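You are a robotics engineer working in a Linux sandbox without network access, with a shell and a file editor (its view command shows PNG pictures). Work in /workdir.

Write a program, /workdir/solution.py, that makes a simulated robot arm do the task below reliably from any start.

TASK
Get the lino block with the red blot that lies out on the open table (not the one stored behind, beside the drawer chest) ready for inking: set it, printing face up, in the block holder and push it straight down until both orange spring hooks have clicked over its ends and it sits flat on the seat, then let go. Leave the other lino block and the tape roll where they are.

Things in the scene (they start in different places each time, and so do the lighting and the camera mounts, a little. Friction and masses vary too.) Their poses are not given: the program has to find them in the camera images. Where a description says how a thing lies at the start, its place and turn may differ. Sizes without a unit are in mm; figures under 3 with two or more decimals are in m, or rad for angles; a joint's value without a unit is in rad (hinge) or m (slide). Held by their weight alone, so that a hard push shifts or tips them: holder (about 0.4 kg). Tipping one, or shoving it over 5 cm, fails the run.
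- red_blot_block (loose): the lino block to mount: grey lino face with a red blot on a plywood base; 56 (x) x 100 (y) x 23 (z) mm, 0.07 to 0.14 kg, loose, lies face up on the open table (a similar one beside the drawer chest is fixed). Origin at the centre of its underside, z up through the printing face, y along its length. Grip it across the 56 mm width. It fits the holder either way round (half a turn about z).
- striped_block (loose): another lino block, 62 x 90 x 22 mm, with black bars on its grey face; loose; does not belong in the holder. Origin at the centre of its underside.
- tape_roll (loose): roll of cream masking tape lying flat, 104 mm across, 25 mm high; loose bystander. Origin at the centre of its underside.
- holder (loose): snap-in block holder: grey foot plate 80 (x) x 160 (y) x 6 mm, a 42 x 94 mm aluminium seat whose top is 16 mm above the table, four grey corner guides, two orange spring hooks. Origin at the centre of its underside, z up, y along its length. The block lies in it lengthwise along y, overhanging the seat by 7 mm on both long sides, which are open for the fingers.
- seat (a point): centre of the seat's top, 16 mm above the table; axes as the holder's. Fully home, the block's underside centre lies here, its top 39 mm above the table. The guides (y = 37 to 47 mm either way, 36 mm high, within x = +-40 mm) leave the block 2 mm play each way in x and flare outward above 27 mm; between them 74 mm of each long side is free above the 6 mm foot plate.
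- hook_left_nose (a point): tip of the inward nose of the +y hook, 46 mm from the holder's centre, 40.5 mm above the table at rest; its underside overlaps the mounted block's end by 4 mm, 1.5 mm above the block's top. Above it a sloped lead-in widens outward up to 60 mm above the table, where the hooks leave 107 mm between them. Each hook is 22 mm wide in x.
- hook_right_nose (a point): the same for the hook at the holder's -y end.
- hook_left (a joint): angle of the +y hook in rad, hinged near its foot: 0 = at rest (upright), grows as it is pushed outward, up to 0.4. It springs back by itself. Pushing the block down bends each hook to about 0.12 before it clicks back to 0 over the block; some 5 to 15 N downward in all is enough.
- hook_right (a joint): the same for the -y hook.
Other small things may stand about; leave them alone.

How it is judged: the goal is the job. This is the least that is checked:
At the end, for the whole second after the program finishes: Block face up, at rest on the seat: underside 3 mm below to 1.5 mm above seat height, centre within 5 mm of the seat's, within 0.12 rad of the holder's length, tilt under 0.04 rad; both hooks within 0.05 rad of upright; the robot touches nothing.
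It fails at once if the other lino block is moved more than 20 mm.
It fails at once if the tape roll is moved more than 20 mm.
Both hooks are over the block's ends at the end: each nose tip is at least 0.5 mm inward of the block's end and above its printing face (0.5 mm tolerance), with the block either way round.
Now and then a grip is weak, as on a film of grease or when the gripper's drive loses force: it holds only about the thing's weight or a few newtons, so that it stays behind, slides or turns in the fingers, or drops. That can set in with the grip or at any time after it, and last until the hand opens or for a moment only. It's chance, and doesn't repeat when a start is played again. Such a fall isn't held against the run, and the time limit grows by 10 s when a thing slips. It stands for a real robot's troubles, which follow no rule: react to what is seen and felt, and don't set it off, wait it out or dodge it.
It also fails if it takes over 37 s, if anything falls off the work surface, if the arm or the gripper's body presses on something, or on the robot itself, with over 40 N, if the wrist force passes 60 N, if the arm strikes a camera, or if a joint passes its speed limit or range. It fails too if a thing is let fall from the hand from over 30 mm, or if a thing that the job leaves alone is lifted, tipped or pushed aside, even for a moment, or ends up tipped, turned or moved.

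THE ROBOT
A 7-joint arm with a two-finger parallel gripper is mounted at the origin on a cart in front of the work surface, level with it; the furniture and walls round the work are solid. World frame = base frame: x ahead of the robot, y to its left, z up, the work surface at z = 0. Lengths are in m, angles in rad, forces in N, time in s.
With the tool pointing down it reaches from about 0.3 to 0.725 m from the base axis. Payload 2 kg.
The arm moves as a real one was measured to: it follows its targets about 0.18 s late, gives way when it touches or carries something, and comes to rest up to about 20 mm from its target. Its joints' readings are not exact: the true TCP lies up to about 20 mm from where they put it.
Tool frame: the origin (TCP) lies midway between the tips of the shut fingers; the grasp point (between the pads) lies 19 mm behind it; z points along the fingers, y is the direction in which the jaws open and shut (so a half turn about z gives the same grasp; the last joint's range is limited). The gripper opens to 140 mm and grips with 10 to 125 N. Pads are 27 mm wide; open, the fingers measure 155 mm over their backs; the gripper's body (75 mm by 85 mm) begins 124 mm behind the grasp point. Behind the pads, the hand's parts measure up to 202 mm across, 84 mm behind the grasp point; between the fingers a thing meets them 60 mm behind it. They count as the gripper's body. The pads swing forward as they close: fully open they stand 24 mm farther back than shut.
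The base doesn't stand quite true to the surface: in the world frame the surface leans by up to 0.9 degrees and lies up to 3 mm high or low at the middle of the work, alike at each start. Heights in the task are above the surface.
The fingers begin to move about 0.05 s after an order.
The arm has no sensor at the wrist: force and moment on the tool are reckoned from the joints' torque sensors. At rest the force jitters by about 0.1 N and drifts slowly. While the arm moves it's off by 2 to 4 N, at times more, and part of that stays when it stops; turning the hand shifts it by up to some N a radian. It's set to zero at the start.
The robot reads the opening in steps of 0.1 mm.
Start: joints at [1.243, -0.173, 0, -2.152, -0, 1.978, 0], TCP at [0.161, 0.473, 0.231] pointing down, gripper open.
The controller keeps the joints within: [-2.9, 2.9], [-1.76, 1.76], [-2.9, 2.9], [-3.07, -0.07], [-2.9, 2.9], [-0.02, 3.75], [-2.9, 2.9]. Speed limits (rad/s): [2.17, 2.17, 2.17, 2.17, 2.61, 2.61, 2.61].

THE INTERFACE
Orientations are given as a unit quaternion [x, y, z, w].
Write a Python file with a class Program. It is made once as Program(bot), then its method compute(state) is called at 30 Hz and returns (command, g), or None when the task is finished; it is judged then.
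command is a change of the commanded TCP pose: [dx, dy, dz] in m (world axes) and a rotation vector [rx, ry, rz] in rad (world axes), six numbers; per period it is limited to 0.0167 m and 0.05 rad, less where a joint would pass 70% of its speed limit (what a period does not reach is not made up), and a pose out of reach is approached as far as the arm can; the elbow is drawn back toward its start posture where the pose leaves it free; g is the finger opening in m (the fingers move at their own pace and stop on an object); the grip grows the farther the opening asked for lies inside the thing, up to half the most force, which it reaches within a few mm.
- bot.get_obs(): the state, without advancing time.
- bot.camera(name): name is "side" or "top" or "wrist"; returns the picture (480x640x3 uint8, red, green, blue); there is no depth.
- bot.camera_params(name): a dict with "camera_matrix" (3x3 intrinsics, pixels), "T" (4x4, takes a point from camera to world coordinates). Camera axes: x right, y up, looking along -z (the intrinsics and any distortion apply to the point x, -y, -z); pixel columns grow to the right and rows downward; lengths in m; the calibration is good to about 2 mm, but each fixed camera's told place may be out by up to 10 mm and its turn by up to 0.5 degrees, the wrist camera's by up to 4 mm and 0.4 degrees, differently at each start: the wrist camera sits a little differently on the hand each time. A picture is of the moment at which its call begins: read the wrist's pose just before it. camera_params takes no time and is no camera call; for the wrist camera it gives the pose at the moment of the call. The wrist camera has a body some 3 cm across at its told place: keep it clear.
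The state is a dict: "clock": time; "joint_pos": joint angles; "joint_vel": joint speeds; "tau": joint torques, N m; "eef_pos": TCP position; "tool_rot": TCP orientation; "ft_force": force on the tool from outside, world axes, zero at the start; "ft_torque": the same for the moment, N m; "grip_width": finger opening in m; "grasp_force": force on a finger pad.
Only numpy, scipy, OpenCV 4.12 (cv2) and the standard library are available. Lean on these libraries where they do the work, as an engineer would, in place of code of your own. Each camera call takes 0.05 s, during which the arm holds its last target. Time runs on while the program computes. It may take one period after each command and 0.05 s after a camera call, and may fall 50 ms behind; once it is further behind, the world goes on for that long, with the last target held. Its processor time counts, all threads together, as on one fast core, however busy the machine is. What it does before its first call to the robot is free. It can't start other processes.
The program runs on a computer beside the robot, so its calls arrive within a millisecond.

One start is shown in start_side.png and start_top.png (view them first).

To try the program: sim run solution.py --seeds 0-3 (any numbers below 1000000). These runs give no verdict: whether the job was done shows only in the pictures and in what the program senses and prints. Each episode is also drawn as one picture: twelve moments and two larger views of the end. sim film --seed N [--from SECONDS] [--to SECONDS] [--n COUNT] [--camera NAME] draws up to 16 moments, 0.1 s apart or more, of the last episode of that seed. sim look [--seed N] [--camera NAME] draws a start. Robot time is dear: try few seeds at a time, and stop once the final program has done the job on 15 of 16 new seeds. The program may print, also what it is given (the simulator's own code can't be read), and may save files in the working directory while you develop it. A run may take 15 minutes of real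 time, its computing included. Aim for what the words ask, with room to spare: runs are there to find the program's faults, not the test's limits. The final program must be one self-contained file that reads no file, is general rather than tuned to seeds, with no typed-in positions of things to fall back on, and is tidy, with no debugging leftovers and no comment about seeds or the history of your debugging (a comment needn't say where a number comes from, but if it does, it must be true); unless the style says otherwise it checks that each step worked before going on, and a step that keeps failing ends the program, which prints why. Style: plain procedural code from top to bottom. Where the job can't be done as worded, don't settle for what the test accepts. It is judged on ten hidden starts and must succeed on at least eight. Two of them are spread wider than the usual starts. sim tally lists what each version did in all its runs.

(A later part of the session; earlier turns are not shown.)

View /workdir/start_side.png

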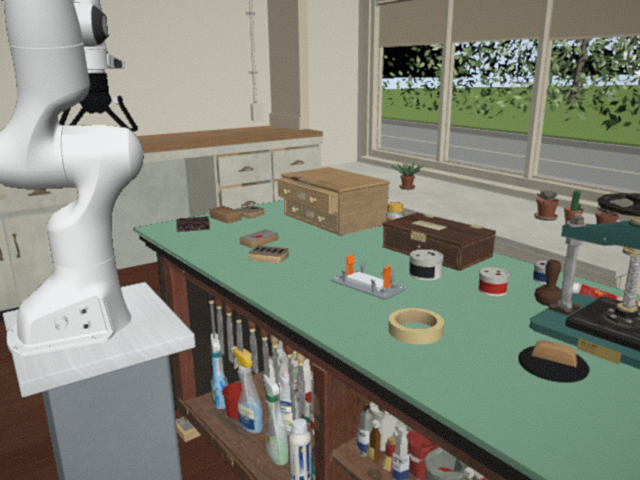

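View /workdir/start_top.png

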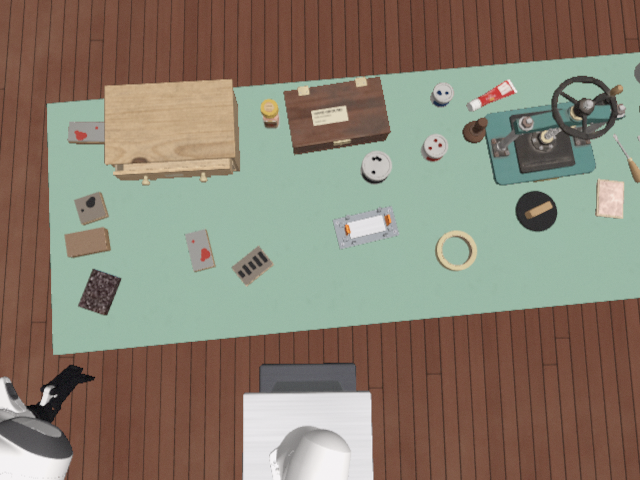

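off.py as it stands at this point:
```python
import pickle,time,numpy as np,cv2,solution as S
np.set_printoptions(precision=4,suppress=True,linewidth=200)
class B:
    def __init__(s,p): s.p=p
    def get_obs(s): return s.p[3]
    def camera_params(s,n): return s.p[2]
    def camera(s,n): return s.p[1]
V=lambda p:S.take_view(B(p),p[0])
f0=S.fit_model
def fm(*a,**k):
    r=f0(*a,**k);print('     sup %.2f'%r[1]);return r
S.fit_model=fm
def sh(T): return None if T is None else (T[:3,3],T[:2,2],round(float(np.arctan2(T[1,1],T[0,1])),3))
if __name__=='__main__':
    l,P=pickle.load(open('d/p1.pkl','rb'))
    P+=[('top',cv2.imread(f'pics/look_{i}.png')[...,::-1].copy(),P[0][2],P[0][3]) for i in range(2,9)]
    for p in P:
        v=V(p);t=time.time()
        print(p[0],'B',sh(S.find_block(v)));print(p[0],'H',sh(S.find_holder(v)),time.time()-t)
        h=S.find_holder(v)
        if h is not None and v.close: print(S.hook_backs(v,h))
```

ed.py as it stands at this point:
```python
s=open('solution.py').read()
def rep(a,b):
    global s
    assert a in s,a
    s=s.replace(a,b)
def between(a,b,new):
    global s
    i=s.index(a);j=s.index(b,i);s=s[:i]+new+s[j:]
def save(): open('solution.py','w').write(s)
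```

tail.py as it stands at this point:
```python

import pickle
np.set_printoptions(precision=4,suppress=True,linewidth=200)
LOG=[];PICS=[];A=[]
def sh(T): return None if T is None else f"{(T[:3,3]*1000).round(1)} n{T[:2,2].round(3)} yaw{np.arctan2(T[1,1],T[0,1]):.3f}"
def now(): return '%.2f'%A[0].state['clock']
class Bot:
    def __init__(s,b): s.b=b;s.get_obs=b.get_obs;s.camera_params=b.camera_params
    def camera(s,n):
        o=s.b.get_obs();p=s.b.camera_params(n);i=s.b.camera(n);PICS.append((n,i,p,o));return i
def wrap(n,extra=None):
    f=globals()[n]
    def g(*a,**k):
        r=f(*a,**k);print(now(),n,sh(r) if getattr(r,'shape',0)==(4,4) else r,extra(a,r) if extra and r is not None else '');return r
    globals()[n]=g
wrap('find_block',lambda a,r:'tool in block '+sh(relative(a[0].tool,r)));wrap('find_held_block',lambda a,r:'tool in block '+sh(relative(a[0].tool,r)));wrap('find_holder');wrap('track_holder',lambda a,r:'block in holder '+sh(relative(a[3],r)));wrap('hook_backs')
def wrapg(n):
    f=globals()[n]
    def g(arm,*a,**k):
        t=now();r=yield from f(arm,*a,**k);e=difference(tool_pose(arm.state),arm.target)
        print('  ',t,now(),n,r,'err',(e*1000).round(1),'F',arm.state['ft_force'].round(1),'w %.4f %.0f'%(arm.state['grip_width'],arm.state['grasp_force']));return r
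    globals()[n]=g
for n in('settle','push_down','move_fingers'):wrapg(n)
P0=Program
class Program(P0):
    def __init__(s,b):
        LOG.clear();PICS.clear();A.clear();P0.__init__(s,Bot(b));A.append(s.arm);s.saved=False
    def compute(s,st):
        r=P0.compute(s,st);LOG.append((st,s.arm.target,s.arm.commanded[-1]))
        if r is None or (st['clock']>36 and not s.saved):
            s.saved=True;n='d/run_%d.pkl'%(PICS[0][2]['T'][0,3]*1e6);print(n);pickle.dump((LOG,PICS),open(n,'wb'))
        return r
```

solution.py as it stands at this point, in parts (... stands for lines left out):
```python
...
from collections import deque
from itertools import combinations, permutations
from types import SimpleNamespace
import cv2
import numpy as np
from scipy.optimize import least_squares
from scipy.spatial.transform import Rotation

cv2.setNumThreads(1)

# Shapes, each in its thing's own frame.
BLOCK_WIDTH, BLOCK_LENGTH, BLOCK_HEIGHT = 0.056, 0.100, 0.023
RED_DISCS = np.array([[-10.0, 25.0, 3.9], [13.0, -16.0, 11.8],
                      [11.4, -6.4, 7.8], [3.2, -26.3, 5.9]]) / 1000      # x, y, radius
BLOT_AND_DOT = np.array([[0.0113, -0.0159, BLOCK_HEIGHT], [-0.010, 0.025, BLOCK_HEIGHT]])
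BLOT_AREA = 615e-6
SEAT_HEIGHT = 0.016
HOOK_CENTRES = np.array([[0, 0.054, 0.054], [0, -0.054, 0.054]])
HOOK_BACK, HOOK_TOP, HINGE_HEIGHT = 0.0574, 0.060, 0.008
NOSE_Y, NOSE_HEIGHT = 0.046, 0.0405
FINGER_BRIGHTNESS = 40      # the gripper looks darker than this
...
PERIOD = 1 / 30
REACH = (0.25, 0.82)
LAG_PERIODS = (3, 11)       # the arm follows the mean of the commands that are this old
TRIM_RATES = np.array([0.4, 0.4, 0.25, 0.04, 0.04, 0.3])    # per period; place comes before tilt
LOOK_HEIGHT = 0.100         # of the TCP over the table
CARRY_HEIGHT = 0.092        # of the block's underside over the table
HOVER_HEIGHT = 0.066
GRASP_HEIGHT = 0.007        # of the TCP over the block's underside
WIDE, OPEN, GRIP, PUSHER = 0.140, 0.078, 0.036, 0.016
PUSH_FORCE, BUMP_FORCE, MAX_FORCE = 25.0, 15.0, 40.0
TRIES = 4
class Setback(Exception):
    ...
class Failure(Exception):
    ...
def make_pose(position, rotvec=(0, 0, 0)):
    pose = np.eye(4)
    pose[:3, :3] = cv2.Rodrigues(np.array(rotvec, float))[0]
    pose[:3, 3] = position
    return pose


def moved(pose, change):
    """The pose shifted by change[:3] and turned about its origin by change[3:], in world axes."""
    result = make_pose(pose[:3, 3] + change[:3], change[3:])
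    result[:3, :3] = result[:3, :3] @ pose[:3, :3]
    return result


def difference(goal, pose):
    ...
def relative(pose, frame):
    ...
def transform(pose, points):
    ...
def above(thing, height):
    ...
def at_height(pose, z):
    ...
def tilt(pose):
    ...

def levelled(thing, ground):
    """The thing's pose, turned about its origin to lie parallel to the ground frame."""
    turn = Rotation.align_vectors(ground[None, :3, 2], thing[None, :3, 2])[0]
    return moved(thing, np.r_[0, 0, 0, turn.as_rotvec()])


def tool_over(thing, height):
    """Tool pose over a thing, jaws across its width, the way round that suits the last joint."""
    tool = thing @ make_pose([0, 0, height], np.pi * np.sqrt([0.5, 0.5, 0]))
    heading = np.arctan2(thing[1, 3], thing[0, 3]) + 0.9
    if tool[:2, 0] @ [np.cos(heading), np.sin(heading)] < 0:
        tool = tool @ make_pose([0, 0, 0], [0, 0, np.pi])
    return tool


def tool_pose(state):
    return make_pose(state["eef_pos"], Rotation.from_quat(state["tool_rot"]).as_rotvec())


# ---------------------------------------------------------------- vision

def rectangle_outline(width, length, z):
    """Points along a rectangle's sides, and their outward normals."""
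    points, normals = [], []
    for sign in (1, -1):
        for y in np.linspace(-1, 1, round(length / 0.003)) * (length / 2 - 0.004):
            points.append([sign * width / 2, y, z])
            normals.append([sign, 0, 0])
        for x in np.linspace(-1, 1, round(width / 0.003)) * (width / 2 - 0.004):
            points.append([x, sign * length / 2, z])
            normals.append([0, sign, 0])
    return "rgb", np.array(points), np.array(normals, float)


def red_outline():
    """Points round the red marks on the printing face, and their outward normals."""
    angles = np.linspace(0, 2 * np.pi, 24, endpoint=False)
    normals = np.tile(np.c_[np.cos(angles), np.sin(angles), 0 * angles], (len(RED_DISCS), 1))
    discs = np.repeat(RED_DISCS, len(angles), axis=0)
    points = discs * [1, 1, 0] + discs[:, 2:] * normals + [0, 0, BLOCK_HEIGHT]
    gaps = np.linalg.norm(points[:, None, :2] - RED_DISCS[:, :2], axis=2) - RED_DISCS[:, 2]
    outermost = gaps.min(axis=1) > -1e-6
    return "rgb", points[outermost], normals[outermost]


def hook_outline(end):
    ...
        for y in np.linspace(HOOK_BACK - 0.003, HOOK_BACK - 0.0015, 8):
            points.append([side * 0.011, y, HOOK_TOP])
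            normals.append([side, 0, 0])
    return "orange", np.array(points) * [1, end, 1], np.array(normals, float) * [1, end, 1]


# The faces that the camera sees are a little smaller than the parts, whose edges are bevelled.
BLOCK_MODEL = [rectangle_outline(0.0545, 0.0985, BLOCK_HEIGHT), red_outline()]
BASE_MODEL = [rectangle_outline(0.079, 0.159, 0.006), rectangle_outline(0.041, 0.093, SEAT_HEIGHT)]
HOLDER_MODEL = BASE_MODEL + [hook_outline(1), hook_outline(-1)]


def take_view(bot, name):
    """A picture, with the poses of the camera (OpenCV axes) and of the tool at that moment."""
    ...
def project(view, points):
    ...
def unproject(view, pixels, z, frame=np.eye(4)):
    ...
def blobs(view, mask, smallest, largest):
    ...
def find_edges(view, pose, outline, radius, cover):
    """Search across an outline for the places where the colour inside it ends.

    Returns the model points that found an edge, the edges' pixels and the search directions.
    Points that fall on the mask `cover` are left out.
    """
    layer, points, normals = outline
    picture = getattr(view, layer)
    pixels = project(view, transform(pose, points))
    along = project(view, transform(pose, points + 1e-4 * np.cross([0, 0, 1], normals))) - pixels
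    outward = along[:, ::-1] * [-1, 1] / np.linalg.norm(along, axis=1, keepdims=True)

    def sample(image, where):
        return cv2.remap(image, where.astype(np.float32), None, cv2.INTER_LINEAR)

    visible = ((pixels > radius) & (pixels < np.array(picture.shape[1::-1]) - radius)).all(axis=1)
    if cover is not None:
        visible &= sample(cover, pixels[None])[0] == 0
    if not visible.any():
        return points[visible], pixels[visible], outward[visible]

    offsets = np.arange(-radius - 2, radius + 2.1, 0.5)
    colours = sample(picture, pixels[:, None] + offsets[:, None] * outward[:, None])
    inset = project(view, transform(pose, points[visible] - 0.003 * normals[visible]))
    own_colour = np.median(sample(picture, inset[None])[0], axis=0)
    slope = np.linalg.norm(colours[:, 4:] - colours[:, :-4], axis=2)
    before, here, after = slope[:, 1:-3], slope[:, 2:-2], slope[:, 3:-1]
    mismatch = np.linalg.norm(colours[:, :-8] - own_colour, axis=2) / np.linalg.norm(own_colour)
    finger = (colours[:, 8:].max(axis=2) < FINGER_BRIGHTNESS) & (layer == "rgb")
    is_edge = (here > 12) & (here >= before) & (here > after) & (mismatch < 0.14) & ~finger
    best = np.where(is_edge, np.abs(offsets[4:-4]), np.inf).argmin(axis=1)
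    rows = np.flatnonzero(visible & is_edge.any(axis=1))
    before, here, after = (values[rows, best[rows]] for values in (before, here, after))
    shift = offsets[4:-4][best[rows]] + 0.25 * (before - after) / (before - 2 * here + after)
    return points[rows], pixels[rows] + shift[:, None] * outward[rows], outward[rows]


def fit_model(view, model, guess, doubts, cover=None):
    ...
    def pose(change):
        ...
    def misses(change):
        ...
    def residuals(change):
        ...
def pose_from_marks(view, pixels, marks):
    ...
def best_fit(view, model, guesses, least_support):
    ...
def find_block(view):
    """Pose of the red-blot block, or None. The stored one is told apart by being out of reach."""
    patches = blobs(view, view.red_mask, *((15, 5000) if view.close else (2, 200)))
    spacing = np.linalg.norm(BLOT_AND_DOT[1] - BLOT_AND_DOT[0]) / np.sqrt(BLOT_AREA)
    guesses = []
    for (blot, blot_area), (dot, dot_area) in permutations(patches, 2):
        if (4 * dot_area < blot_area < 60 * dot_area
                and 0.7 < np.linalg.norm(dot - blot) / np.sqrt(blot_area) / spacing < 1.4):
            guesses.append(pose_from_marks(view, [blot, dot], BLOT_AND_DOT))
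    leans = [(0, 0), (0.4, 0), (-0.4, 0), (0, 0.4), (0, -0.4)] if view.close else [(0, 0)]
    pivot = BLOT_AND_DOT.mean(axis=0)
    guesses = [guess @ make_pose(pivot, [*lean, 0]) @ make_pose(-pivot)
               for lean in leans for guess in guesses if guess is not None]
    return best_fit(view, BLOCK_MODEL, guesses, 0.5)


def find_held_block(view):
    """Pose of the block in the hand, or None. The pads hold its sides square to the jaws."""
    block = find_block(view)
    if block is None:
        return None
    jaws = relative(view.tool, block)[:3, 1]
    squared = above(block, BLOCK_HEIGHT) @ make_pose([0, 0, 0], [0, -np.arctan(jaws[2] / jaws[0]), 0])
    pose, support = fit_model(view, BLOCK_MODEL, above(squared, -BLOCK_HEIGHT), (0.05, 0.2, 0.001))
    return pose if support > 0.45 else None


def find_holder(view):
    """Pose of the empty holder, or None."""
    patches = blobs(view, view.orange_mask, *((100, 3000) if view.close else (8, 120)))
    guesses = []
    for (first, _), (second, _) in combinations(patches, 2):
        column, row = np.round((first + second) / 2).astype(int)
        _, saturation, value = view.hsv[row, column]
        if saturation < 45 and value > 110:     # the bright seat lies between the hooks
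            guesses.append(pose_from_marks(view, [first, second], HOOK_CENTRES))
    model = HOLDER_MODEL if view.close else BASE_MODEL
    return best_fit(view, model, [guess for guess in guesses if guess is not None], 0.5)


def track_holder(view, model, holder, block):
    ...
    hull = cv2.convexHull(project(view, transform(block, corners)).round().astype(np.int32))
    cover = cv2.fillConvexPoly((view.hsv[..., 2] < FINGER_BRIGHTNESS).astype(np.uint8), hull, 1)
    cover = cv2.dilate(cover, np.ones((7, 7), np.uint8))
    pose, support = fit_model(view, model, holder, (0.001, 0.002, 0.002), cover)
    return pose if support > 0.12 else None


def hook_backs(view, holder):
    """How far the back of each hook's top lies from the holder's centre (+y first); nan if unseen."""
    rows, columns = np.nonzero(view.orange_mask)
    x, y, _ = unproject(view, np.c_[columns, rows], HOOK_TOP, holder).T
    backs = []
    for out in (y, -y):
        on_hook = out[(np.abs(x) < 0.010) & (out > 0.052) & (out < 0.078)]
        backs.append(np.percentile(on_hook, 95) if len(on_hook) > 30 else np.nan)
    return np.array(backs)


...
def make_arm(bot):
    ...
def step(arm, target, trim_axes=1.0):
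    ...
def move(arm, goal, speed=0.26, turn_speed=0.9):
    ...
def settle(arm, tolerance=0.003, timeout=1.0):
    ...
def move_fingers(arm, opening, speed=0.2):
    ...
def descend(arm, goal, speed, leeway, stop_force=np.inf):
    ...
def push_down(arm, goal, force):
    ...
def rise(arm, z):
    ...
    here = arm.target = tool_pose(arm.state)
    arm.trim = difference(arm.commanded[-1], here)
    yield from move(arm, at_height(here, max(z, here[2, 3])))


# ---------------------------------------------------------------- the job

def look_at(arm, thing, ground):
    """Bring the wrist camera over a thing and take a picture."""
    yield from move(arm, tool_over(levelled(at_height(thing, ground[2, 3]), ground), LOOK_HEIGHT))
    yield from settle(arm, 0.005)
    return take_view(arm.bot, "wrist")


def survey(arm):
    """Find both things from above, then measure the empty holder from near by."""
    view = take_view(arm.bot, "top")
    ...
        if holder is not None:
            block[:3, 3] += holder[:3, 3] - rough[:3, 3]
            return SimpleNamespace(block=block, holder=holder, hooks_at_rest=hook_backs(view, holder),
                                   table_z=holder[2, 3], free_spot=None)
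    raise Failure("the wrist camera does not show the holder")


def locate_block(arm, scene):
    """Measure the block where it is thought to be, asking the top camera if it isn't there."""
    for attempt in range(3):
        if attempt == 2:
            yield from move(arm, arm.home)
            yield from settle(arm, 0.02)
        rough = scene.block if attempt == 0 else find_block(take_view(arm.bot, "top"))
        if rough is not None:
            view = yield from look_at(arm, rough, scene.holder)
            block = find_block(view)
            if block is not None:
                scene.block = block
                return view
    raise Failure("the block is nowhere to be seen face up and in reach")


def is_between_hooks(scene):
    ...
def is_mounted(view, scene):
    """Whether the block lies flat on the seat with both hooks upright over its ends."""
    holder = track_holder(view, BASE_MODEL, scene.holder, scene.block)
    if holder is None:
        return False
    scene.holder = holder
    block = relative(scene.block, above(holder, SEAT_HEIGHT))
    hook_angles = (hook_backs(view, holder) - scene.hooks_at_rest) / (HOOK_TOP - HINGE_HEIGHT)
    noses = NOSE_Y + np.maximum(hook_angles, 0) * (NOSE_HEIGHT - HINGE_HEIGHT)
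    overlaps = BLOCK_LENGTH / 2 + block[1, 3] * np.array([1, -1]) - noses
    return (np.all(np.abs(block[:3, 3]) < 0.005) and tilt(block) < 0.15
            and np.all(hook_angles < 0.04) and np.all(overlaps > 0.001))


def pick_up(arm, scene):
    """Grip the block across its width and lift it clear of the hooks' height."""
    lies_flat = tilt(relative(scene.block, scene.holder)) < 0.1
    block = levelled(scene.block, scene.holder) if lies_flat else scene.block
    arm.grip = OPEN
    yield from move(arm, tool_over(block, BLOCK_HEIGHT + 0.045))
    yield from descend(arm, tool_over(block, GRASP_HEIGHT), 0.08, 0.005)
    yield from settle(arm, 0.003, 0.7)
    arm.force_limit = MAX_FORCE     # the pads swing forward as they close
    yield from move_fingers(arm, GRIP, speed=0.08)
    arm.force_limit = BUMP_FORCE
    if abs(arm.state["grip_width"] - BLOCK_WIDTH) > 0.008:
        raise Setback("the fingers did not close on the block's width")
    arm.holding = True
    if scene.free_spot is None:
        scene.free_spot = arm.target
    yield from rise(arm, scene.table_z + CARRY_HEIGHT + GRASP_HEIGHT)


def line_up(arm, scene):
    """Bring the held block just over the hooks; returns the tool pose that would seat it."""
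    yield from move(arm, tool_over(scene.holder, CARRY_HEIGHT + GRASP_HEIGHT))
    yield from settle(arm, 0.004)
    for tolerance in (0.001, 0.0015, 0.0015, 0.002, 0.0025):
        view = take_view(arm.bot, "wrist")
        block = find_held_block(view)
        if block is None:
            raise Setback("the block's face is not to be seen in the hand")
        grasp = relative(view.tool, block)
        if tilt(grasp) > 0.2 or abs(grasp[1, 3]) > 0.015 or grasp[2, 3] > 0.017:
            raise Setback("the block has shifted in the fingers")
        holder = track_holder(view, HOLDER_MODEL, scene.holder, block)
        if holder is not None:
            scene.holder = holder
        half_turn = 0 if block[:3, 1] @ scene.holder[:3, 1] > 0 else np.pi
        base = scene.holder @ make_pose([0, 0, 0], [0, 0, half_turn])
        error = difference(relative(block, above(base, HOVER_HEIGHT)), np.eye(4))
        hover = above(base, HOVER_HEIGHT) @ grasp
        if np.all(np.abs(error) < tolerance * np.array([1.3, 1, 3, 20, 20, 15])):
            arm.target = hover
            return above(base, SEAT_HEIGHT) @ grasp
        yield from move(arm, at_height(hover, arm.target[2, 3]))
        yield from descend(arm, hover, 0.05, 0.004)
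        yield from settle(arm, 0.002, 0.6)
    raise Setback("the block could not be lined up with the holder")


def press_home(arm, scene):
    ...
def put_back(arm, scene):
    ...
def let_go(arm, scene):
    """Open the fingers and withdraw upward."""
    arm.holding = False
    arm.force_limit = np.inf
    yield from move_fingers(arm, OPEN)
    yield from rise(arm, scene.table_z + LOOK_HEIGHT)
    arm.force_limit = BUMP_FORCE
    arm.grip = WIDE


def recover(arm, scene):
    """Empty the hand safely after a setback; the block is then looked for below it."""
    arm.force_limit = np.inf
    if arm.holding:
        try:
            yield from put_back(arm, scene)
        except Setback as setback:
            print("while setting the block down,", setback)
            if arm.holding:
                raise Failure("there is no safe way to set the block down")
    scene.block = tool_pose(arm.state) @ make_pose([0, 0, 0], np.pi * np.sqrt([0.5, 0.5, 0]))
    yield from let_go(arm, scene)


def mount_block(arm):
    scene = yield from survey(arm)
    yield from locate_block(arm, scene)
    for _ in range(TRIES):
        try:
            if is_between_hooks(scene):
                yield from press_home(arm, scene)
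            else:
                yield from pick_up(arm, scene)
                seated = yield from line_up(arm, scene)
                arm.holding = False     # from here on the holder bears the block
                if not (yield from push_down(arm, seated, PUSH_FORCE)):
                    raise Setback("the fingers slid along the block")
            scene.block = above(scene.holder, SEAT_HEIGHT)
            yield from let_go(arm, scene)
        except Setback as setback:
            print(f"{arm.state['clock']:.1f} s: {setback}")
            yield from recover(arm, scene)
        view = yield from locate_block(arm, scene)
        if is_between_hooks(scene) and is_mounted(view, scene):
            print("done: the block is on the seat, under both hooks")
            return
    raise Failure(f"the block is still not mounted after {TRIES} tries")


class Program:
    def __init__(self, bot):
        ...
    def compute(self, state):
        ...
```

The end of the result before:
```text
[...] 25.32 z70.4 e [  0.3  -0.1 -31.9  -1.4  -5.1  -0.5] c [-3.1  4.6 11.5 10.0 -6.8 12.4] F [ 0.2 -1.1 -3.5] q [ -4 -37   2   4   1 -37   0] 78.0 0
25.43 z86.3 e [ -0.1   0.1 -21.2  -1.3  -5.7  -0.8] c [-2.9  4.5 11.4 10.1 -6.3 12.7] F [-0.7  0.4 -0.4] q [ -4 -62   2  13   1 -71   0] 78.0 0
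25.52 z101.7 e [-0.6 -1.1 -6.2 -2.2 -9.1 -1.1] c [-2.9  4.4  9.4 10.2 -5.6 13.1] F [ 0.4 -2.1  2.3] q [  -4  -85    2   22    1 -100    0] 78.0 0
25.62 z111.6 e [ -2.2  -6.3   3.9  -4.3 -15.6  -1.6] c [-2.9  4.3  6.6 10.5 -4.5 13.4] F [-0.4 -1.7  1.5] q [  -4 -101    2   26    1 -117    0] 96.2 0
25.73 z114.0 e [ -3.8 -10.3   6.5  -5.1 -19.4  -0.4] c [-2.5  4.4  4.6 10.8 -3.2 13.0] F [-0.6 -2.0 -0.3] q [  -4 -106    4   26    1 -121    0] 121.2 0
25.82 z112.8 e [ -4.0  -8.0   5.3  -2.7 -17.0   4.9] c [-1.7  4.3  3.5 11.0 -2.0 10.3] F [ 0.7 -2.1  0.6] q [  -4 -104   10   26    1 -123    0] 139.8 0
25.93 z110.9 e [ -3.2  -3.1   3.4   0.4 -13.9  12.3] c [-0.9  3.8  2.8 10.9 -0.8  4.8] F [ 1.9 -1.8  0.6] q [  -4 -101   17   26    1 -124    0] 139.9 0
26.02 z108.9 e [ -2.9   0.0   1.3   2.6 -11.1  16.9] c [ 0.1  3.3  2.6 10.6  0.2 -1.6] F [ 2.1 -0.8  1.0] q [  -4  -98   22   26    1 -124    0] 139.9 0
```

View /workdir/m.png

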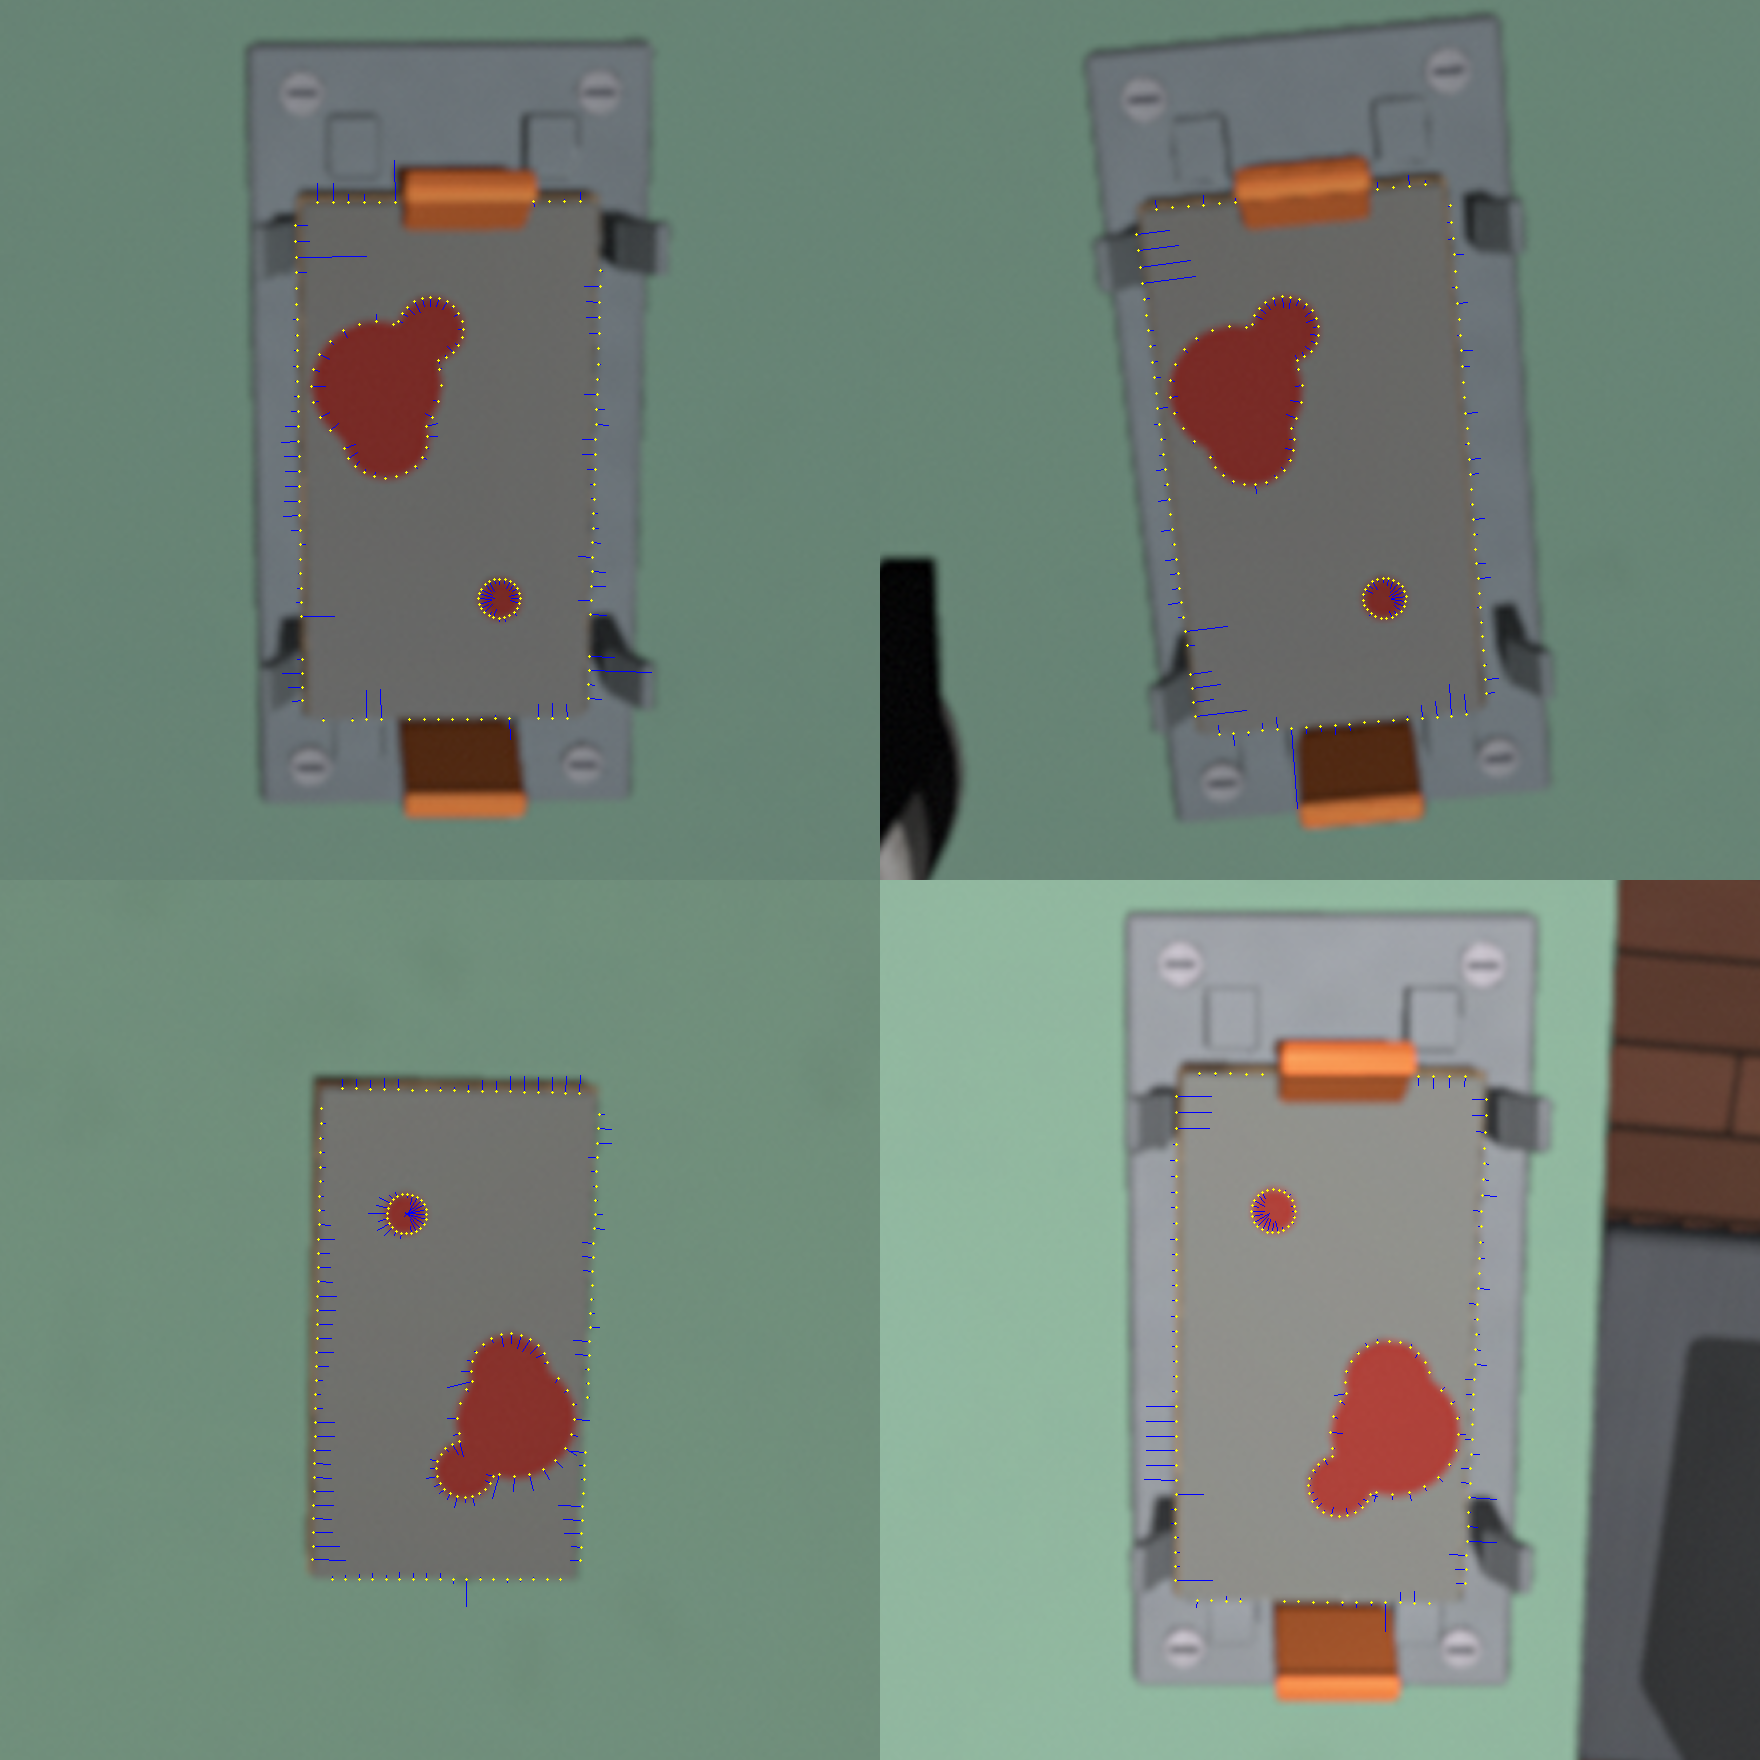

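```bash
cd /workdir; cat > bun2.py <<'E'
from off import *
import glob
S.fit_model=f0
from scipy.optimize import least_squares
FL=S.make_pose([0,0,0],[np.pi,0,0])
D=[]
for f in sorted(glob.glob('d/run*.pkl')):
    P=pickle.load(open(f,'rb'))[1];H=S.find_holder(V(P[1]))
    for p in P[2:8]:
        v=V(p);T=S.find_block(v);held=p[3]['grasp_force']>10
        G=v.tool@FL if held else H
        T=S.above(S.levelled(S.above(T,.023),G),-.023)
        T=f0(v,S.BLOCK_MODEL[1:],T,(.05,1e-4,1e-4))[0]
        D.append((v,T,[S.find_edges(v,T,q,3,None) for q in S.BLOCK_MODEL],f,G,held))
R=S.RED_DISCS
def db(p,x):
    k=abs(np.linalg.norm(p[:,None,:2]-R[:,:2],axis=2)-R[:,2]).argmin(1);d=x[:12].reshape(4,3)[k];p=p.copy()
    p[:,:2]+=d[:,:2]+(p[:,:2]-R[k,:2])/R[k,2:]*d[:,2:];return p
def f(x):
    r=[x[:12]*1000]
    for i,(v,T,F,*_) in enumerate(D):
        c=x[12+4*i:][:4];T=T@S.make_pose(c[:3],[0,0,c[3]]);p,e,o=F[1]
        r.append(((S.project(v,S.transform(T,db(p,x)))-e)*o).sum(1))
    return np.concatenate(r)
s=least_squares(f,np.zeros(12+4*len(D)),loss='soft_l1',f_scale=.5,x_scale='jac');print((R+s.x[:12].reshape(4,3))*1e3,s.fun.std())
for i,(v,T,F,n,G,held) in enumerate(D):
    c=s.x[12+4*i:][:4];T=T@S.make_pose(c[:3],[0,0,c[3]]);p,e,o=F[0];u=S.unproject(v,e,.023,T)*1e3
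    M=S.BLOCK_MODEL[0][1].max(0)-1e-6
    print(n,held,(S.relative(T,G)[:3,3]*1e3).round(1),np.round([np.median(u[sg*p[:,a]>M[a],a]) for a in(0,1) for sg in(-1,1)],1))
E
python3 bun2.py 2>&1 | grep -v -i warn
```

```text
[[-10.005   25.0502   3.7897]
 [ 13.0338 -16.1246  11.77  ]
 [ 11.3012  -6.3991   7.8151]
 [  3.2688 -26.2292   5.8433]] 0.1411242722682637
d/run_302044.pkl False [ -30.1 -147.7    3.6] [-27.7  26.8 -49.2  48.8]
d/run_302044.pkl False [ -31.7 -145.6    3.6] [-27.7  26.9 -49.3  48.8]
d/run_302044.pkl False [ -33.2 -143.     3.6] [-27.8  26.9 -49.3  48.8]
d/run_302044.pkl False [ -34.8 -140.8    3.4] [-27.7  26.9 -49.4  48.9]
d/run_302044.pkl False [ -36.5 -138.9    3.7] [-27.6  26.9 -49.3  48.8]
d/run_314321.pkl False [ 308.1 -465.1    2.6] [-26.9  27.7 -49.6  49. ]
d/run_314321.pkl True [-1.5  1.6 -8. ] [-26.3  27.4 -49.1  48.9]
d/run_314321.pkl True [-1.5  1.6 -8. ] [-26.3  27.5 -49.1  48.9]
d/run_314321.pkl True [-1.5  1.6 -8. ] [-26.3  27.4 -49.1  48.9]
d/run_314321.pkl False [-3.4  1.9 15.7] [-27.4  27.7 -49.7  48.9]
d/run_314321.pkl False [-11.4   2.2  16.1] [-27.6  27.5 -50.1  48.9]
d/run_324530.pkl False [ -39.2 -221.9    4.1] [-27.6  27.2 -48.9  48.9]
d/run_324530.pkl True [-2.9 -1.9 -5.2] [-27.3  26.7 -48.7  48.9]
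d/run_324530.pkl True [-2.9 -1.9 -5.2] [-27.3  26.7 -48.7  49. ]
d/run_324530.pkl True [-2.9 -1.9 -5.2] [-27.4  26.8 -48.7  49. ]
d/run_324530.pkl False [-2.2  2.  14.4] [-27.8  27.3 -48.2  49.1]
d/run_329104.pkl False [ -92.5 -680.8    2.6] [-26.4  26.8 -49.2  49.1]
d/run_329104.pkl True [-6.5  0.8 -0.7] [-27.3  26.2 -49.2  48.7]
d/run_329104.pkl True [-6.5  0.8 -0.7] [-27.3  26.1 -49.2  48.7]
d/run_329104.pkl False [-2.   2.2 18.3] [-27.6  27.3 -49.1  49.2]
```

```bash
cd /workdir; python3 - <<'E'
from ed import *
between("RED_DISCS =","BLOT_AND_DOT","""RED_DISCS = np.array([[-9.8, 25.2, 3.8], [13.25, -15.95, 11.8],
                      [11.5, -6.2, 7.8], [3.5, -26.05, 5.85]]) / 1000    # x, y, radius
""")
rep("def rectangle_outline(width, length, z):","def rectangle_outline(width, length, z, spacing=0.003):");rep("/ 0.003))","/ spacing))")
rep("rectangle_outline(0.0545, 0.0985, BLOCK_HEIGHT)","rectangle_outline(0.0543, 0.0981, BLOCK_HEIGHT, 0.006)")
rep("2 * np.pi, 24,","2 * np.pi, 60,")
rep(" / np.linalg.norm(own_colour)"," / (1 + np.linalg.norm(own_colour))")
between("def find_held_block","def find_holder",'''def refit_block(view, block, ground):
    """The block's pose, measured more closely if it can be taken as parallel to the ground frame."""
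    if tilt(relative(block, ground)) > FLAT:
        return block
    guess = above(levelled(above(block, BLOCK_HEIGHT), ground), -BLOCK_HEIGHT)
    pose, support = fit_model(view, BLOCK_MODEL, guess, (0.05, 0.001, 0.001))
    return pose if support > 0.5 else block


def find_held_block(view):
    """Pose of the block in the hand, or None. The pads let it turn only about the jaws' direction."""
    block = find_block(view)
    if block is None:
        return None
    hand = view.tool @ TOOL_TO_THING
    _, along, up = relative(block, hand)[:3, 2]
    pitch = -np.arctan2(along, up)
    return refit_block(view, block, hand @ make_pose([0, 0, 0], [pitch if abs(pitch) > 0.05 else 0, 0, 0]))


''')
rep("def moved(pose, change):",'''TOOL_TO_THING = make_pose([0, 0, 0], np.pi * np.sqrt([0.5, 0.5, 0]))     # and back: swaps x and y, flips z


def moved(pose, change):''')
rep("thing @ make_pose([0, 0, height], np.pi * np.sqrt([0.5, 0.5, 0]))","above(thing, height) @ TOOL_TO_THING")
rep("tool_pose(arm.state) @ make_pose([0, 0, 0], np.pi * np.sqrt([0.5, 0.5, 0]))","tool_pose(arm.state) @ TOOL_TO_THING")
rep("\n# Motion.","FLAT = 0.14                 # a block seen to lean less than this is taken to lie flat\n\n# Motion.")
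between("def find_holder","def hook_backs",'''def holder_guesses(view):
    """Holder poses suggested by pairs of orange patches with no green table between them."""
    patches = blobs(view, view.orange_mask, *((100, 3000) if view.close else (6, 120)))
    guesses = []
    for (first, _), (second, _) in combinations(patches, 2):
        column, row = np.round((first + second) / 2).astype(int)
        red, green, blue = view.rgb[row, column]
        if green < 1.08 * (red + blue) / 2 and (view.close or blue > 0.8 * red):
            guesses.append(pose_from_marks(view, [first, second], HOOK_CENTRES))
    return [guess for guess in guesses if guess is not None]


def find_holder(view):
    """Pose of the empty holder, or None."""
    return best_fit(view, HOLDER_MODEL if view.close else BASE_MODEL, holder_guesses(view), 0.5)


def track_holder(view, model, holder, block):
    """Update the holder's pose from what the block leaves visible of it; None if too little is."""
    corners = np.array([[x * BLOCK_WIDTH / 2, y * BLOCK_LENGTH / 2, z]
                        for x in (-1, 1) for y in (-1, 1) for z in (0, BLOCK_HEIGHT)])
    hull = cv2.convexHull(project(view, transform(block, corners)).round().astype(np.int32))
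    cover = cv2.fillConvexPoly((view.hsv[..., 2] < FINGER_BRIGHTNESS).astype(np.uint8), hull, 1)
    cover = cv2.dilate(cover, np.ones((7, 7), np.uint8))
    shifted = [levelled(at_height(same_way_round(guess, holder), holder[2, 3]), holder)
               for guess in holder_guesses(view) if np.linalg.norm(guess[:3, 3] - holder[:3, 3]) < 0.06]
    fits = [fit_model(view, model, guess, (0.0005, 0.001, 0.001), cover) for guess in [holder] + shifted]
    pose, support = max(fits, key=lambda fit: fit[1])
    return pose if support > 0.12 else None


''')
rep("def tool_over(",'''def same_way_round(thing, other):
    """The thing's pose, given a half turn if its length points against the other's."""
    return thing if thing[:3, 1] @ other[:3, 1] > 0 else thing @ make_pose([0, 0, 0], [0, 0, np.pi])


def tool_over(''')
between("        half_turn = 0","        error = diff","        base = same_way_round(scene.holder, block)\n")
between("def look_at","    yield from settle(arm, 0.005)",'''def look_at(arm, thing, ground):
    """Picture a thing with the wrist camera, slightly askew so that no edge runs along the pixels."""
    spot = levelled(at_height(thing, ground[2, 3]), ground) @ make_pose([0, 0, 0], [0, 0, 0.07])
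    yield from move(arm, tool_over(spot, LOOK_HEIGHT))
''')
rep("settle(arm, 0.005)","settle(arm, 0.007)")
rep('''                scene.block = block
                return view
''','''                scene.block = refit_block(view, block, scene.holder)
                if np.linalg.norm(block[:2, 3] - scene.holder[:2, 3]) < 0.06:
                    update_holder(view, BASE_MODEL, scene, scene.block)
                return view
''')
rep("def locate_block(",'''def update_holder(view, model, scene, block):
    holder = track_holder(view, model, scene.holder, block)
    if holder is not None:
        scene.holder = holder


def locate_block(''')
between("    holder = track_holder(view, BASE_MODEL","    hook_angles","    holder = scene.holder\n    block = relative(scene.block, above(holder, SEAT_HEIGHT))\n")
between("        holder = track_holder(view, HOLDER_MODEL","        base = same","        update_holder(view, HOLDER_MODEL, scene, block)\n")
rep("tilt(block) < 0.15","tilt(block) < FLAT");rep("overlaps > 0.001","overlaps > 0.0005")
between("    lies_flat =","    arm.grip = OPEN","    block = scene.block\n")
rep('''    """Open the fingers and withdraw upward."""''','''    """Open the fingers, unless their tips rest on the block, and withdraw upward."""''')
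rep("    yield from move_fingers(arm, OPEN)\n    yield from rise(arm, scene.table_z + LOOK_HEIGHT)\n","    if arm.grip != PUSHER:\n        yield from move_fingers(arm, OPEN)\n    yield from rise(arm, scene.table_z + LOOK_HEIGHT)\n")
rep("if is_between_hooks(scene) and is_mounted(view, scene):","if is_mounted(view, scene):")
save()
t=open('tail.py').read()
t=t.replace("wrap('find_holder');","wrap('refit_block');wrap('find_holder');").replace("for n in('settle',","for n in(")
open('tail.py','w').write(t)
E
cat > o3.py <<'E'
from off import *
import glob
S.fit_model=f0
for f in sorted(glob.glob('d/run*.pkl')):
    P=pickle.load(open(f,'rb'))[1];H=S.find_holder(V(P[1]));t=time.time();print(f,sh(S.find_block(V(P[0]))),sh(S.find_holder(V(P[0]))),time.time()-t)
    for p in P[2:]:
        v=V(p);held=p[3]['grasp_force']>10;t=time.time()
        T=S.find_held_block(v) if held else S.refit_block(v,S.find_block(v),H)
        if np.linalg.norm((T-H)[:2,3])<.06: H=S.track_holder(v,S.HOLDER_MODEL if held else S.BASE_MODEL,H,T)
        print('  ',held,sh(S.relative(T,H)),H[:3,3],'%.2f'%(time.time()-t))
E
python3 o3.py; python3 off.py | grep top | cut -c1-50
```

```text
d/run_302044.pkl (array([ 0.4663,  0.1095, -0.0005]), array([0.0001, 0.    ]), -3.078) (array([ 0.4804, -0.0402,  0.0023]), array([-0.    ,  0.0001]), -1.286) 0.02796339988708496
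   False (array([-0.0302, -0.1474,  0.0037]), array([ 0., -0.]), -0.215) [ 0.489  -0.0418  0.0055] 0.03
   False (array([-0.0318, -0.1453,  0.0038]), array([ 0., -0.]), -0.235) [ 0.489  -0.0418  0.0055] 0.03
   False (array([-0.0333, -0.1427,  0.0039]), array([-0., -0.]), -0.245) [ 0.489  -0.0418  0.0055] 0.03
   False (array([-0.0348, -0.1405,  0.0039]), array([ 0., -0.]), -0.265) [ 0.489  -0.0418  0.0055] 0.03
   False (array([-0.0365, -0.1386,  0.0039]), array([ 0., -0.]), -0.276) [ 0.489  -0.0418  0.0055] 0.03
d/run_314321.pkl (array([ 0.471 ,  0.3434, -0.0004]), array([0.    , 0.0001]), 0.474) (array([ 0.5748, -0.1999, -0.0006]), array([-0.    , -0.0001]), 1.161) 0.024526357650756836
   False (array([ 0.3083, -0.4649,  0.0031]), array([0., 0.]), -2.251) [ 0.5691 -0.2116  0.0079] 0.03
   True (array([0.0006, 0.0009, 0.0885]), array([0.0018, 0.0109]), -1.575) [ 0.5693 -0.2119  0.0079] 0.05
   True (array([0.0023, 0.002 , 0.0682]), array([-0.0187, -0.0123]), -1.574) [ 0.5697 -0.2115  0.008 ] 0.04
   True (array([0.0006, 0.0014, 0.0689]), array([-0.0149, -0.013 ]), -1.574) [ 0.5696 -0.2116  0.0081] 0.04
   False (array([-0.0021,  0.0019,  0.0162]), array([0.    , 0.0001]), -1.569) [ 0.57   -0.2121  0.0077] 0.05
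   False (array([-0.0026,  0.002 ,  0.0168]), array([0.    , 0.0002]), -1.566) [ 0.5766 -0.2156  0.0076] 0.05
   False (array([-0.0026,  0.0019,  0.0175]), array([0.    , 0.0001]), -1.571) [ 0.5918 -0.2233  0.0077] 0.05
d/run_324530.pkl (array([ 0.5713,  0.2701, -0.0006]), array([0.0001, 0.0001]), -1.874) (array([0.6336, 0.0561, 0.0012]), array([0., 0.]), -1.13) 0.02384161949157715
   False (array([-0.0394, -0.2218,  0.0044]), array([-0., -0.]), 0.816) [0.6546 0.035  0.0096] 0.03
   True (array([-0.0027,  0.0052,  0.0769]), array([ 0.0091, -0.0045]), 1.571) [0.655  0.035  0.0093] 0.04
   True (array([-0.002 ,  0.0004,  0.0669]), array([ 0.0125, -0.0028]), 1.568) [0.6548 0.0355 0.0091] 0.04
   True (array([0.0003, 0.0003, 0.0668]), array([ 0.0119, -0.005 ]), 1.566) [0.6548 0.0354 0.009 ] 0.04
   False (array([-0.0019, -0.0007,  0.0156]), array([-0.    , -0.0003]), 1.568) [0.6564 0.0327 0.0092] 0.05
d/run_329104.pkl (array([ 0.4112,  0.4197, -0.0004]), array([0.    , 0.0001]), -2.908) (array([ 0.3812, -0.2571, -0.0004]), array([ 0.0001, -0.0001]), -1.481) 0.03466296195983887
   False (array([-0.0925, -0.6804,  0.0032]), array([ 0., -0.]), 0.15) [ 0.3841 -0.258   0.007 ] 0.03
   True (array([-0.0026,  0.0055,  0.0958]), array([-0.0085, -0.0027]), 1.565) [ 0.3838 -0.2583  0.0068] 0.04
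   True (array([0.0014, 0.0009, 0.0674]), array([-0.0026, -0.0446]), 1.559) [ 0.3845 -0.2573  0.0069] 0.06
   False (array([-0.0024,  0.0013,  0.0179]), array([ 0.    , -0.0001]), 1.559) [ 0.384  -0.259   0.0079] 0.05
top B (array([ 0.5713,  0.2701, -0.0006]), array([
top H (array([0.6336, 0.0561, 0.0012]), array([0.,
top B (array([ 0.4434,  0.332 , -0.0012]), array([
top H (array([ 0.5493, -0.1968, -0.001 ]), array([
top B (array([ 0.3982,  0.4146, -0.0011]), array([
top H (array([ 0.3644, -0.2463, -0.0002]), array([
top B (array([ 0.404 ,  0.3401, -0.0002]), array([
top H (array([ 0.5269, -0.0061, -0.0011]), array([
top B (array([ 0.4701,  0.0914, -0.001 ]), array([
top H (array([ 0.5288, -0.0966, -0.0012]), array([
top B (array([ 0.5774,  0.0674, -0.0011]), array([
top H (array([ 0.5119, -0.0818, -0.0006]), array([
top B (array([ 0.4566,  0.2729, -0.0001]), array([
top H (array([ 0.4171, -0.1618,  0.0006]), array([
top B (array([ 0.4352,  0.1215, -0.001 ]), array([
top H (array([ 0.4501, -0.0247,  0.0003]), array([
```

```bash
cd /workdir; sed -i 's/abs(pitch) > 0.05/abs(pitch) > 0.08/' solution.py; cat solution.py tail.py > dev.py; sim run dev.py --seeds 4-8 | grep -v "find_block\|refit"
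```

```text
seed 4: ran (19.1 s)
  peaks (forces smoothed over 0.04 s; joint_speed as a share of its limit): {'wrist_N': 21.54, 'joint_speed': 0.34}
  printed:
    0.00 find_holder [566.5 -13.   -0.9] n[0. 0.] yaw1.145 
    2.68 find_holder [582.7 -29.7   4.7] n[-0.021  0.022] yaw-1.995 
    2.68 hook_backs [0.0571 0.0569] 
       6.48 7.02 move_fingers None err [ 1.2  0.5  0.9 -3.   0.5 -1.6] F [ 1.7 -1.1  2.3] w 0.0519 63
    10.62 find_held_block [584.8 -27.1  93.8] n[-0.026  0.02 ] yaw-1.991 tool in block [-0.7  0.2  8. ] n[0. 0.] yaw3.135
    10.62 track_holder [582.9 -30.1   4.7] n[-0.021  0.022] yaw-1.995 block in holder [-3.1 -2.6 89.1] n[0.003 0.004] yaw1.575
    12.40 find_held_block [580.2 -28.5  69.5] n[-0.016  0.015] yaw-1.989 tool in block [-0.7  0.2  8. ] n[0. 0.] yaw3.135
    12.40 track_holder [582.6 -29.8   4.4] n[-0.021  0.022] yaw-1.995 block in holder [ 0.9  0.5 65.2] n[-0.008  0.003] yaw1.577
       12.40 16.18 push_down True err [ 1.9 -0.7  2.  -4.5 -8.6  0.6] F [-0.6  0.2  5.8] w 0.0519 64
       16.18 16.48 move_fingers None err [ 1.3  2.   0.5 -2.8 -6.1  4.4] F [1.  0.1 1.3] w 0.0780 0
    17.75 track_holder [583.6 -30.1   4.4] n[-0.021  0.022] yaw-1.995 block in holder [-2.4  0.9 16.6] n[ 0. -0.] yaw1.567
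    17.75 hook_backs [0.0572 0.057 ] 
    done: the block is on the seat, under both hooks
    d/run_327232.pkl
seed 5: ran (18.32 s)
  peaks (forces smoothed over 0.04 s; joint_speed as a share of its limit): {'wrist_N': 21.65, 'joint_speed': 0.7}
  printed:
    0.00 find_holder [ 557.9 -102.     1.9] n[-0.  0.] yaw1.350 
    3.45 find_holder [ 565.1 -118.    10.2] n[-0.011  0.036] yaw-1.797 
    3.45 hook_backs [0.0571 0.0561] 
       6.78 7.32 move_fingers None err [ 0.6  0.2 -0.7 -5.9  0.1 -0.1] F [ 2.7 -3.2 -0.3] w 0.0520 64
    9.78 find_held_block [ 562.7 -115.1  102.8] n[-0.01   0.047] yaw1.331 tool in block [1.9 1.2 4.7] n[ 0. -0.] yaw0.001
    9.78 track_holder [ 565.9 -118.1   10.3] n[-0.012  0.036] yaw-1.806 block in holder [ 2.   0.8 92.5] n[ 0.001 -0.011] yaw-1.575
    11.77 find_held_block [ 568.7 -116.4   75.5] n[0.001 0.034] yaw1.335 tool in block [1.9 1.2 4.6] n[ 0. -0.] yaw0.001
    11.77 track_holder [ 565.4 -117.5   10.5] n[-0.012  0.036] yaw-1.799 block in holder [-4.2  0.3 65. ] n[-0.013 -0.001] yaw-1.579
    12.52 find_held_block [ 565.2 -114.8   76.3] n[-0.004  0.031] yaw1.342 tool in block [1.9 1.1 4.8] n[ 0. -0.] yaw0.001
    12.52 track_holder [ 565.5 -117.4   10.6] n[-0.011  0.036] yaw-1.797 block in holder [-0.4 -0.4 65.8] n[-0.008  0.003] yaw-1.573
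       12.52 15.53 push_down True err [ 1.5 -0.1 -1.8  2.5 -7.5  3.1] F [-2.4  0.5  4.7] w 0.0520 64
       15.53 15.83 move_fingers None err [-0.3 -1.6 -2.8  2.4 -5.   1. ] F [-0.2 -0.4  0. ] w 0.0780 0
    16.97 track_holder [ 566.  -117.8   10.7] n[-0.011  0.036] yaw-1.797 block in holder [-1.5  1.2 12.1] n[0. 0.] yaw-1.570
    16.97 hook_backs [0.0569 0.056 ] 
    done: the block is on the seat, under both hooks
    d/run_301890.pkl
seed 6: ran (16.27 s)
  peaks (forces smoothed over 0.04 s; joint_speed as a share of its limit): {'wrist_N': 22.8, 'joint_speed': 0.4}
  printed:
    0.00 find_holder [528.  -91.9   1.2] n[-0.  0.] yaw1.448 
    2.85 find_holder [ 535.5 -101.4   14. ] n[-0.01   0.034] yaw-1.702 
    2.85 hook_backs [0.057  0.0561] 
       6.15 6.68 move_fingers None err [ 1.1  1.3  2.2  3.1  5.8 -3.1] F [-4.   0.4  3.5] w 0.0515 63
    9.05 find_held_block [530.1 -92.8 103.1] n[-0.005  0.028] yaw1.448 tool in block [ 2.3 -2.4 10. ] n[-0.  0.] yaw-0.002
    9.05 track_holder [ 536.3 -101.4   14.4] n[-0.01   0.034] yaw-1.711 block in holder [ 6.  -4.8 89. ] n[-0.006  0.005] yaw-1.554
    10.33 find_held_block [536.9 -99.6  79.2] n[-0.008  0.032] yaw1.430 tool in block [ 2.3 -2.3  9.9] n[-0.  0.] yaw-0.002
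    10.33 track_holder [ 536.1 -101.2   14.7] n[-0.01   0.034] yaw-1.707 block in holder [-1.5  0.4 64.6] n[-0.002  0.001] yaw-1.575
       10.33 13.35 push_down True err [ 0.3 -0.3 -4.6  0.5 -3.8  0.3] F [-3.9 -0.5  6.8] w 0.0515 63
       13.35 13.65 move_fingers None err [ 0.3 -0.4 -4.6 -1.7 -3.3  4.6] F [-1.8 -1.2  0.5] w 0.0780 0
    14.92 track_holder [ 535.6 -106.    15. ] n[-0.01   0.034] yaw-1.711 block in holder [-1.4 -2.4 12. ] n[0. 0.] yaw-1.573
    14.92 hook_backs [0.0571 0.0559] 
    done: the block is on the seat, under both hooks
    d/run_308011.pkl
seed 7: ran (18.23 s)
  peaks (forces smoothed over 0.04 s; joint_speed as a share of its limit): {'wrist_N': 23.9, 'joint_speed': 0.36}
  printed:
    0.00 find_holder [ 430.1 -188.     1. ] n[-0.  0.] yaw1.301 
    3.02 find_holder [ 435.5 -197.8   11.4] n[-0.     0.029] yaw-1.852 
    3.02 hook_backs [0.0571 0.0562] 
       7.55 8.08 move_fingers None err [ 0.5  0.7  1.6 -0.4  4.  -1. ] F [-1.7  1.1  5.3] w 0.0517 62
    11.18 find_held_block [ 437.1 -192.2   99. ] n[-0.003  0.029] yaw-1.843 tool in block [-0.   2.1  9.6] n[ 0. -0.] yaw3.136
    11.18 track_holder [ 435.5 -197.9   11.8] n[-0.     0.029] yaw-1.848 block in holder [-0.6 -3.5 87.3] n[0.003 0.001] yaw1.576
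    12.60 find_held_block [ 435.5 -196.4   76. ] n[0.007 0.033] yaw-1.850 tool in block [-0.   2.1  9.5] n[ 0. -0.] yaw3.137
    12.60 track_holder [ 436.3 -197.9   12.1] n[-0.     0.029] yaw-1.859 block in holder [ 0.6  0.6 63.9] n[-0.006 -0.005] yaw1.579
       12.60 15.45 push_down True err [ 0.6 -0.3 -3.1  2.7 -5.1  0.1] F [-3.1 -1.3  5.7] w 0.0516 63
       15.45 15.75 move_fingers None err [ 0.9  0.3 -3.1  2.9 -5.3  1.3] F [-1.6 -2.1 -0.2] w 0.0780 0
    16.88 track_holder [ 434.6 -202.2   12.7] n[-0.     0.029] yaw-1.866 block in holder [-1.7 -2.2 13.9] n[ 0. -0.] yaw1.571
    16.88 hook_backs [0.057  0.0563] 
    done: the block is on the seat, under both hooks
    d/run_324246.pkl
seed 8: ran (18.54 s, 0.29 s of it while the program computed)
  peaks (forces smoothed over 0.04 s; joint_speed as a share of its limit): {'wrist_N': 23.18, 'joint_speed': 0.59}
  printed:
    0.00 find_holder [480.4 -40.2   2.3] n[-0.  0.] yaw-1.286 
    2.65 find_holder [489.  -41.9   5.6] n[0.006 0.013] yaw-1.295 
    2.65 hook_backs [0.0573 0.0572] 
       6.97 7.51 move_fingers None err [-0.2  0.5 -0.7 -1.6  0.4 -5.3] F [0.1 2.9 0.1] w 0.0517 63
    10.57 find_held_block [490.2 -40.7  97.7] n[0.005 0.01 ] yaw-1.311 tool in block [ 0.5 -0.8  6.5] n[0. 0.] yaw-3.139
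    10.57 track_holder [488.9 -42.3   5.7] n[0.006 0.013] yaw-1.296 block in holder [-0.8 -0.2 92. ] n[0.002 0.003] yaw1.555
    12.26 find_held_block [490.9 -42.6  71.3] n[0.024 0.02 ] yaw-1.292 tool in block [ 0.5 -0.8  6.4] n[0. 0.] yaw-3.139
    12.26 track_holder [488.9 -41.8   5.9] n[0.006 0.013] yaw-1.296 block in holder [-1.1  2.  65.4] n[-0.019 -0.003] yaw1.575
    13.01 find_held_block [490.4 -42.   69.4] n[0.02 0.02] yaw-1.290 tool in block [ 0.5 -0.8  6.4] n[0. 0.] yaw-3.139
    13.01 track_holder [489.  -41.7   6.1] n[0.006 0.012] yaw-1.296 block in holder [-0.8  1.3 63.3] n[-0.015 -0.004] yaw1.577
       13.01 15.86 push_down True err [  4.    0.2   4.8  -2.1 -21.   -2.9] F [2.4 2.4 4.7] w 0.0517 64
       15.86 16.16 move_fingers None err [ -2.1  -2.3   1.6  -1.3 -10.1  -3. ] F [ 2.4 -0.2 -1.2] w 0.0780 0
    17.19 track_holder [489.3 -41.3   5.7] n[0.006 0.013] yaw-1.295 block in holder [-2.   1.5 17. ] n[0. 0.] yaw1.578
    17.19 hook_backs [0.0574 0.0575] 
    done: the block is on the seat, under both hooks
    d/run_302044.pkl
seed 4 drawn, picture: /workdir/pics/film_15_4.png
seed 5 drawn, picture: /workdir/pics/film_15_5.png
seed 6 drawn, picture: /workdir/pics/film_15_6.png
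seed 7 drawn, picture: /workdir/pics/film_15_7.png
seed 8 drawn, picture: /workdir/pics/film_15_8.png
5 run
```

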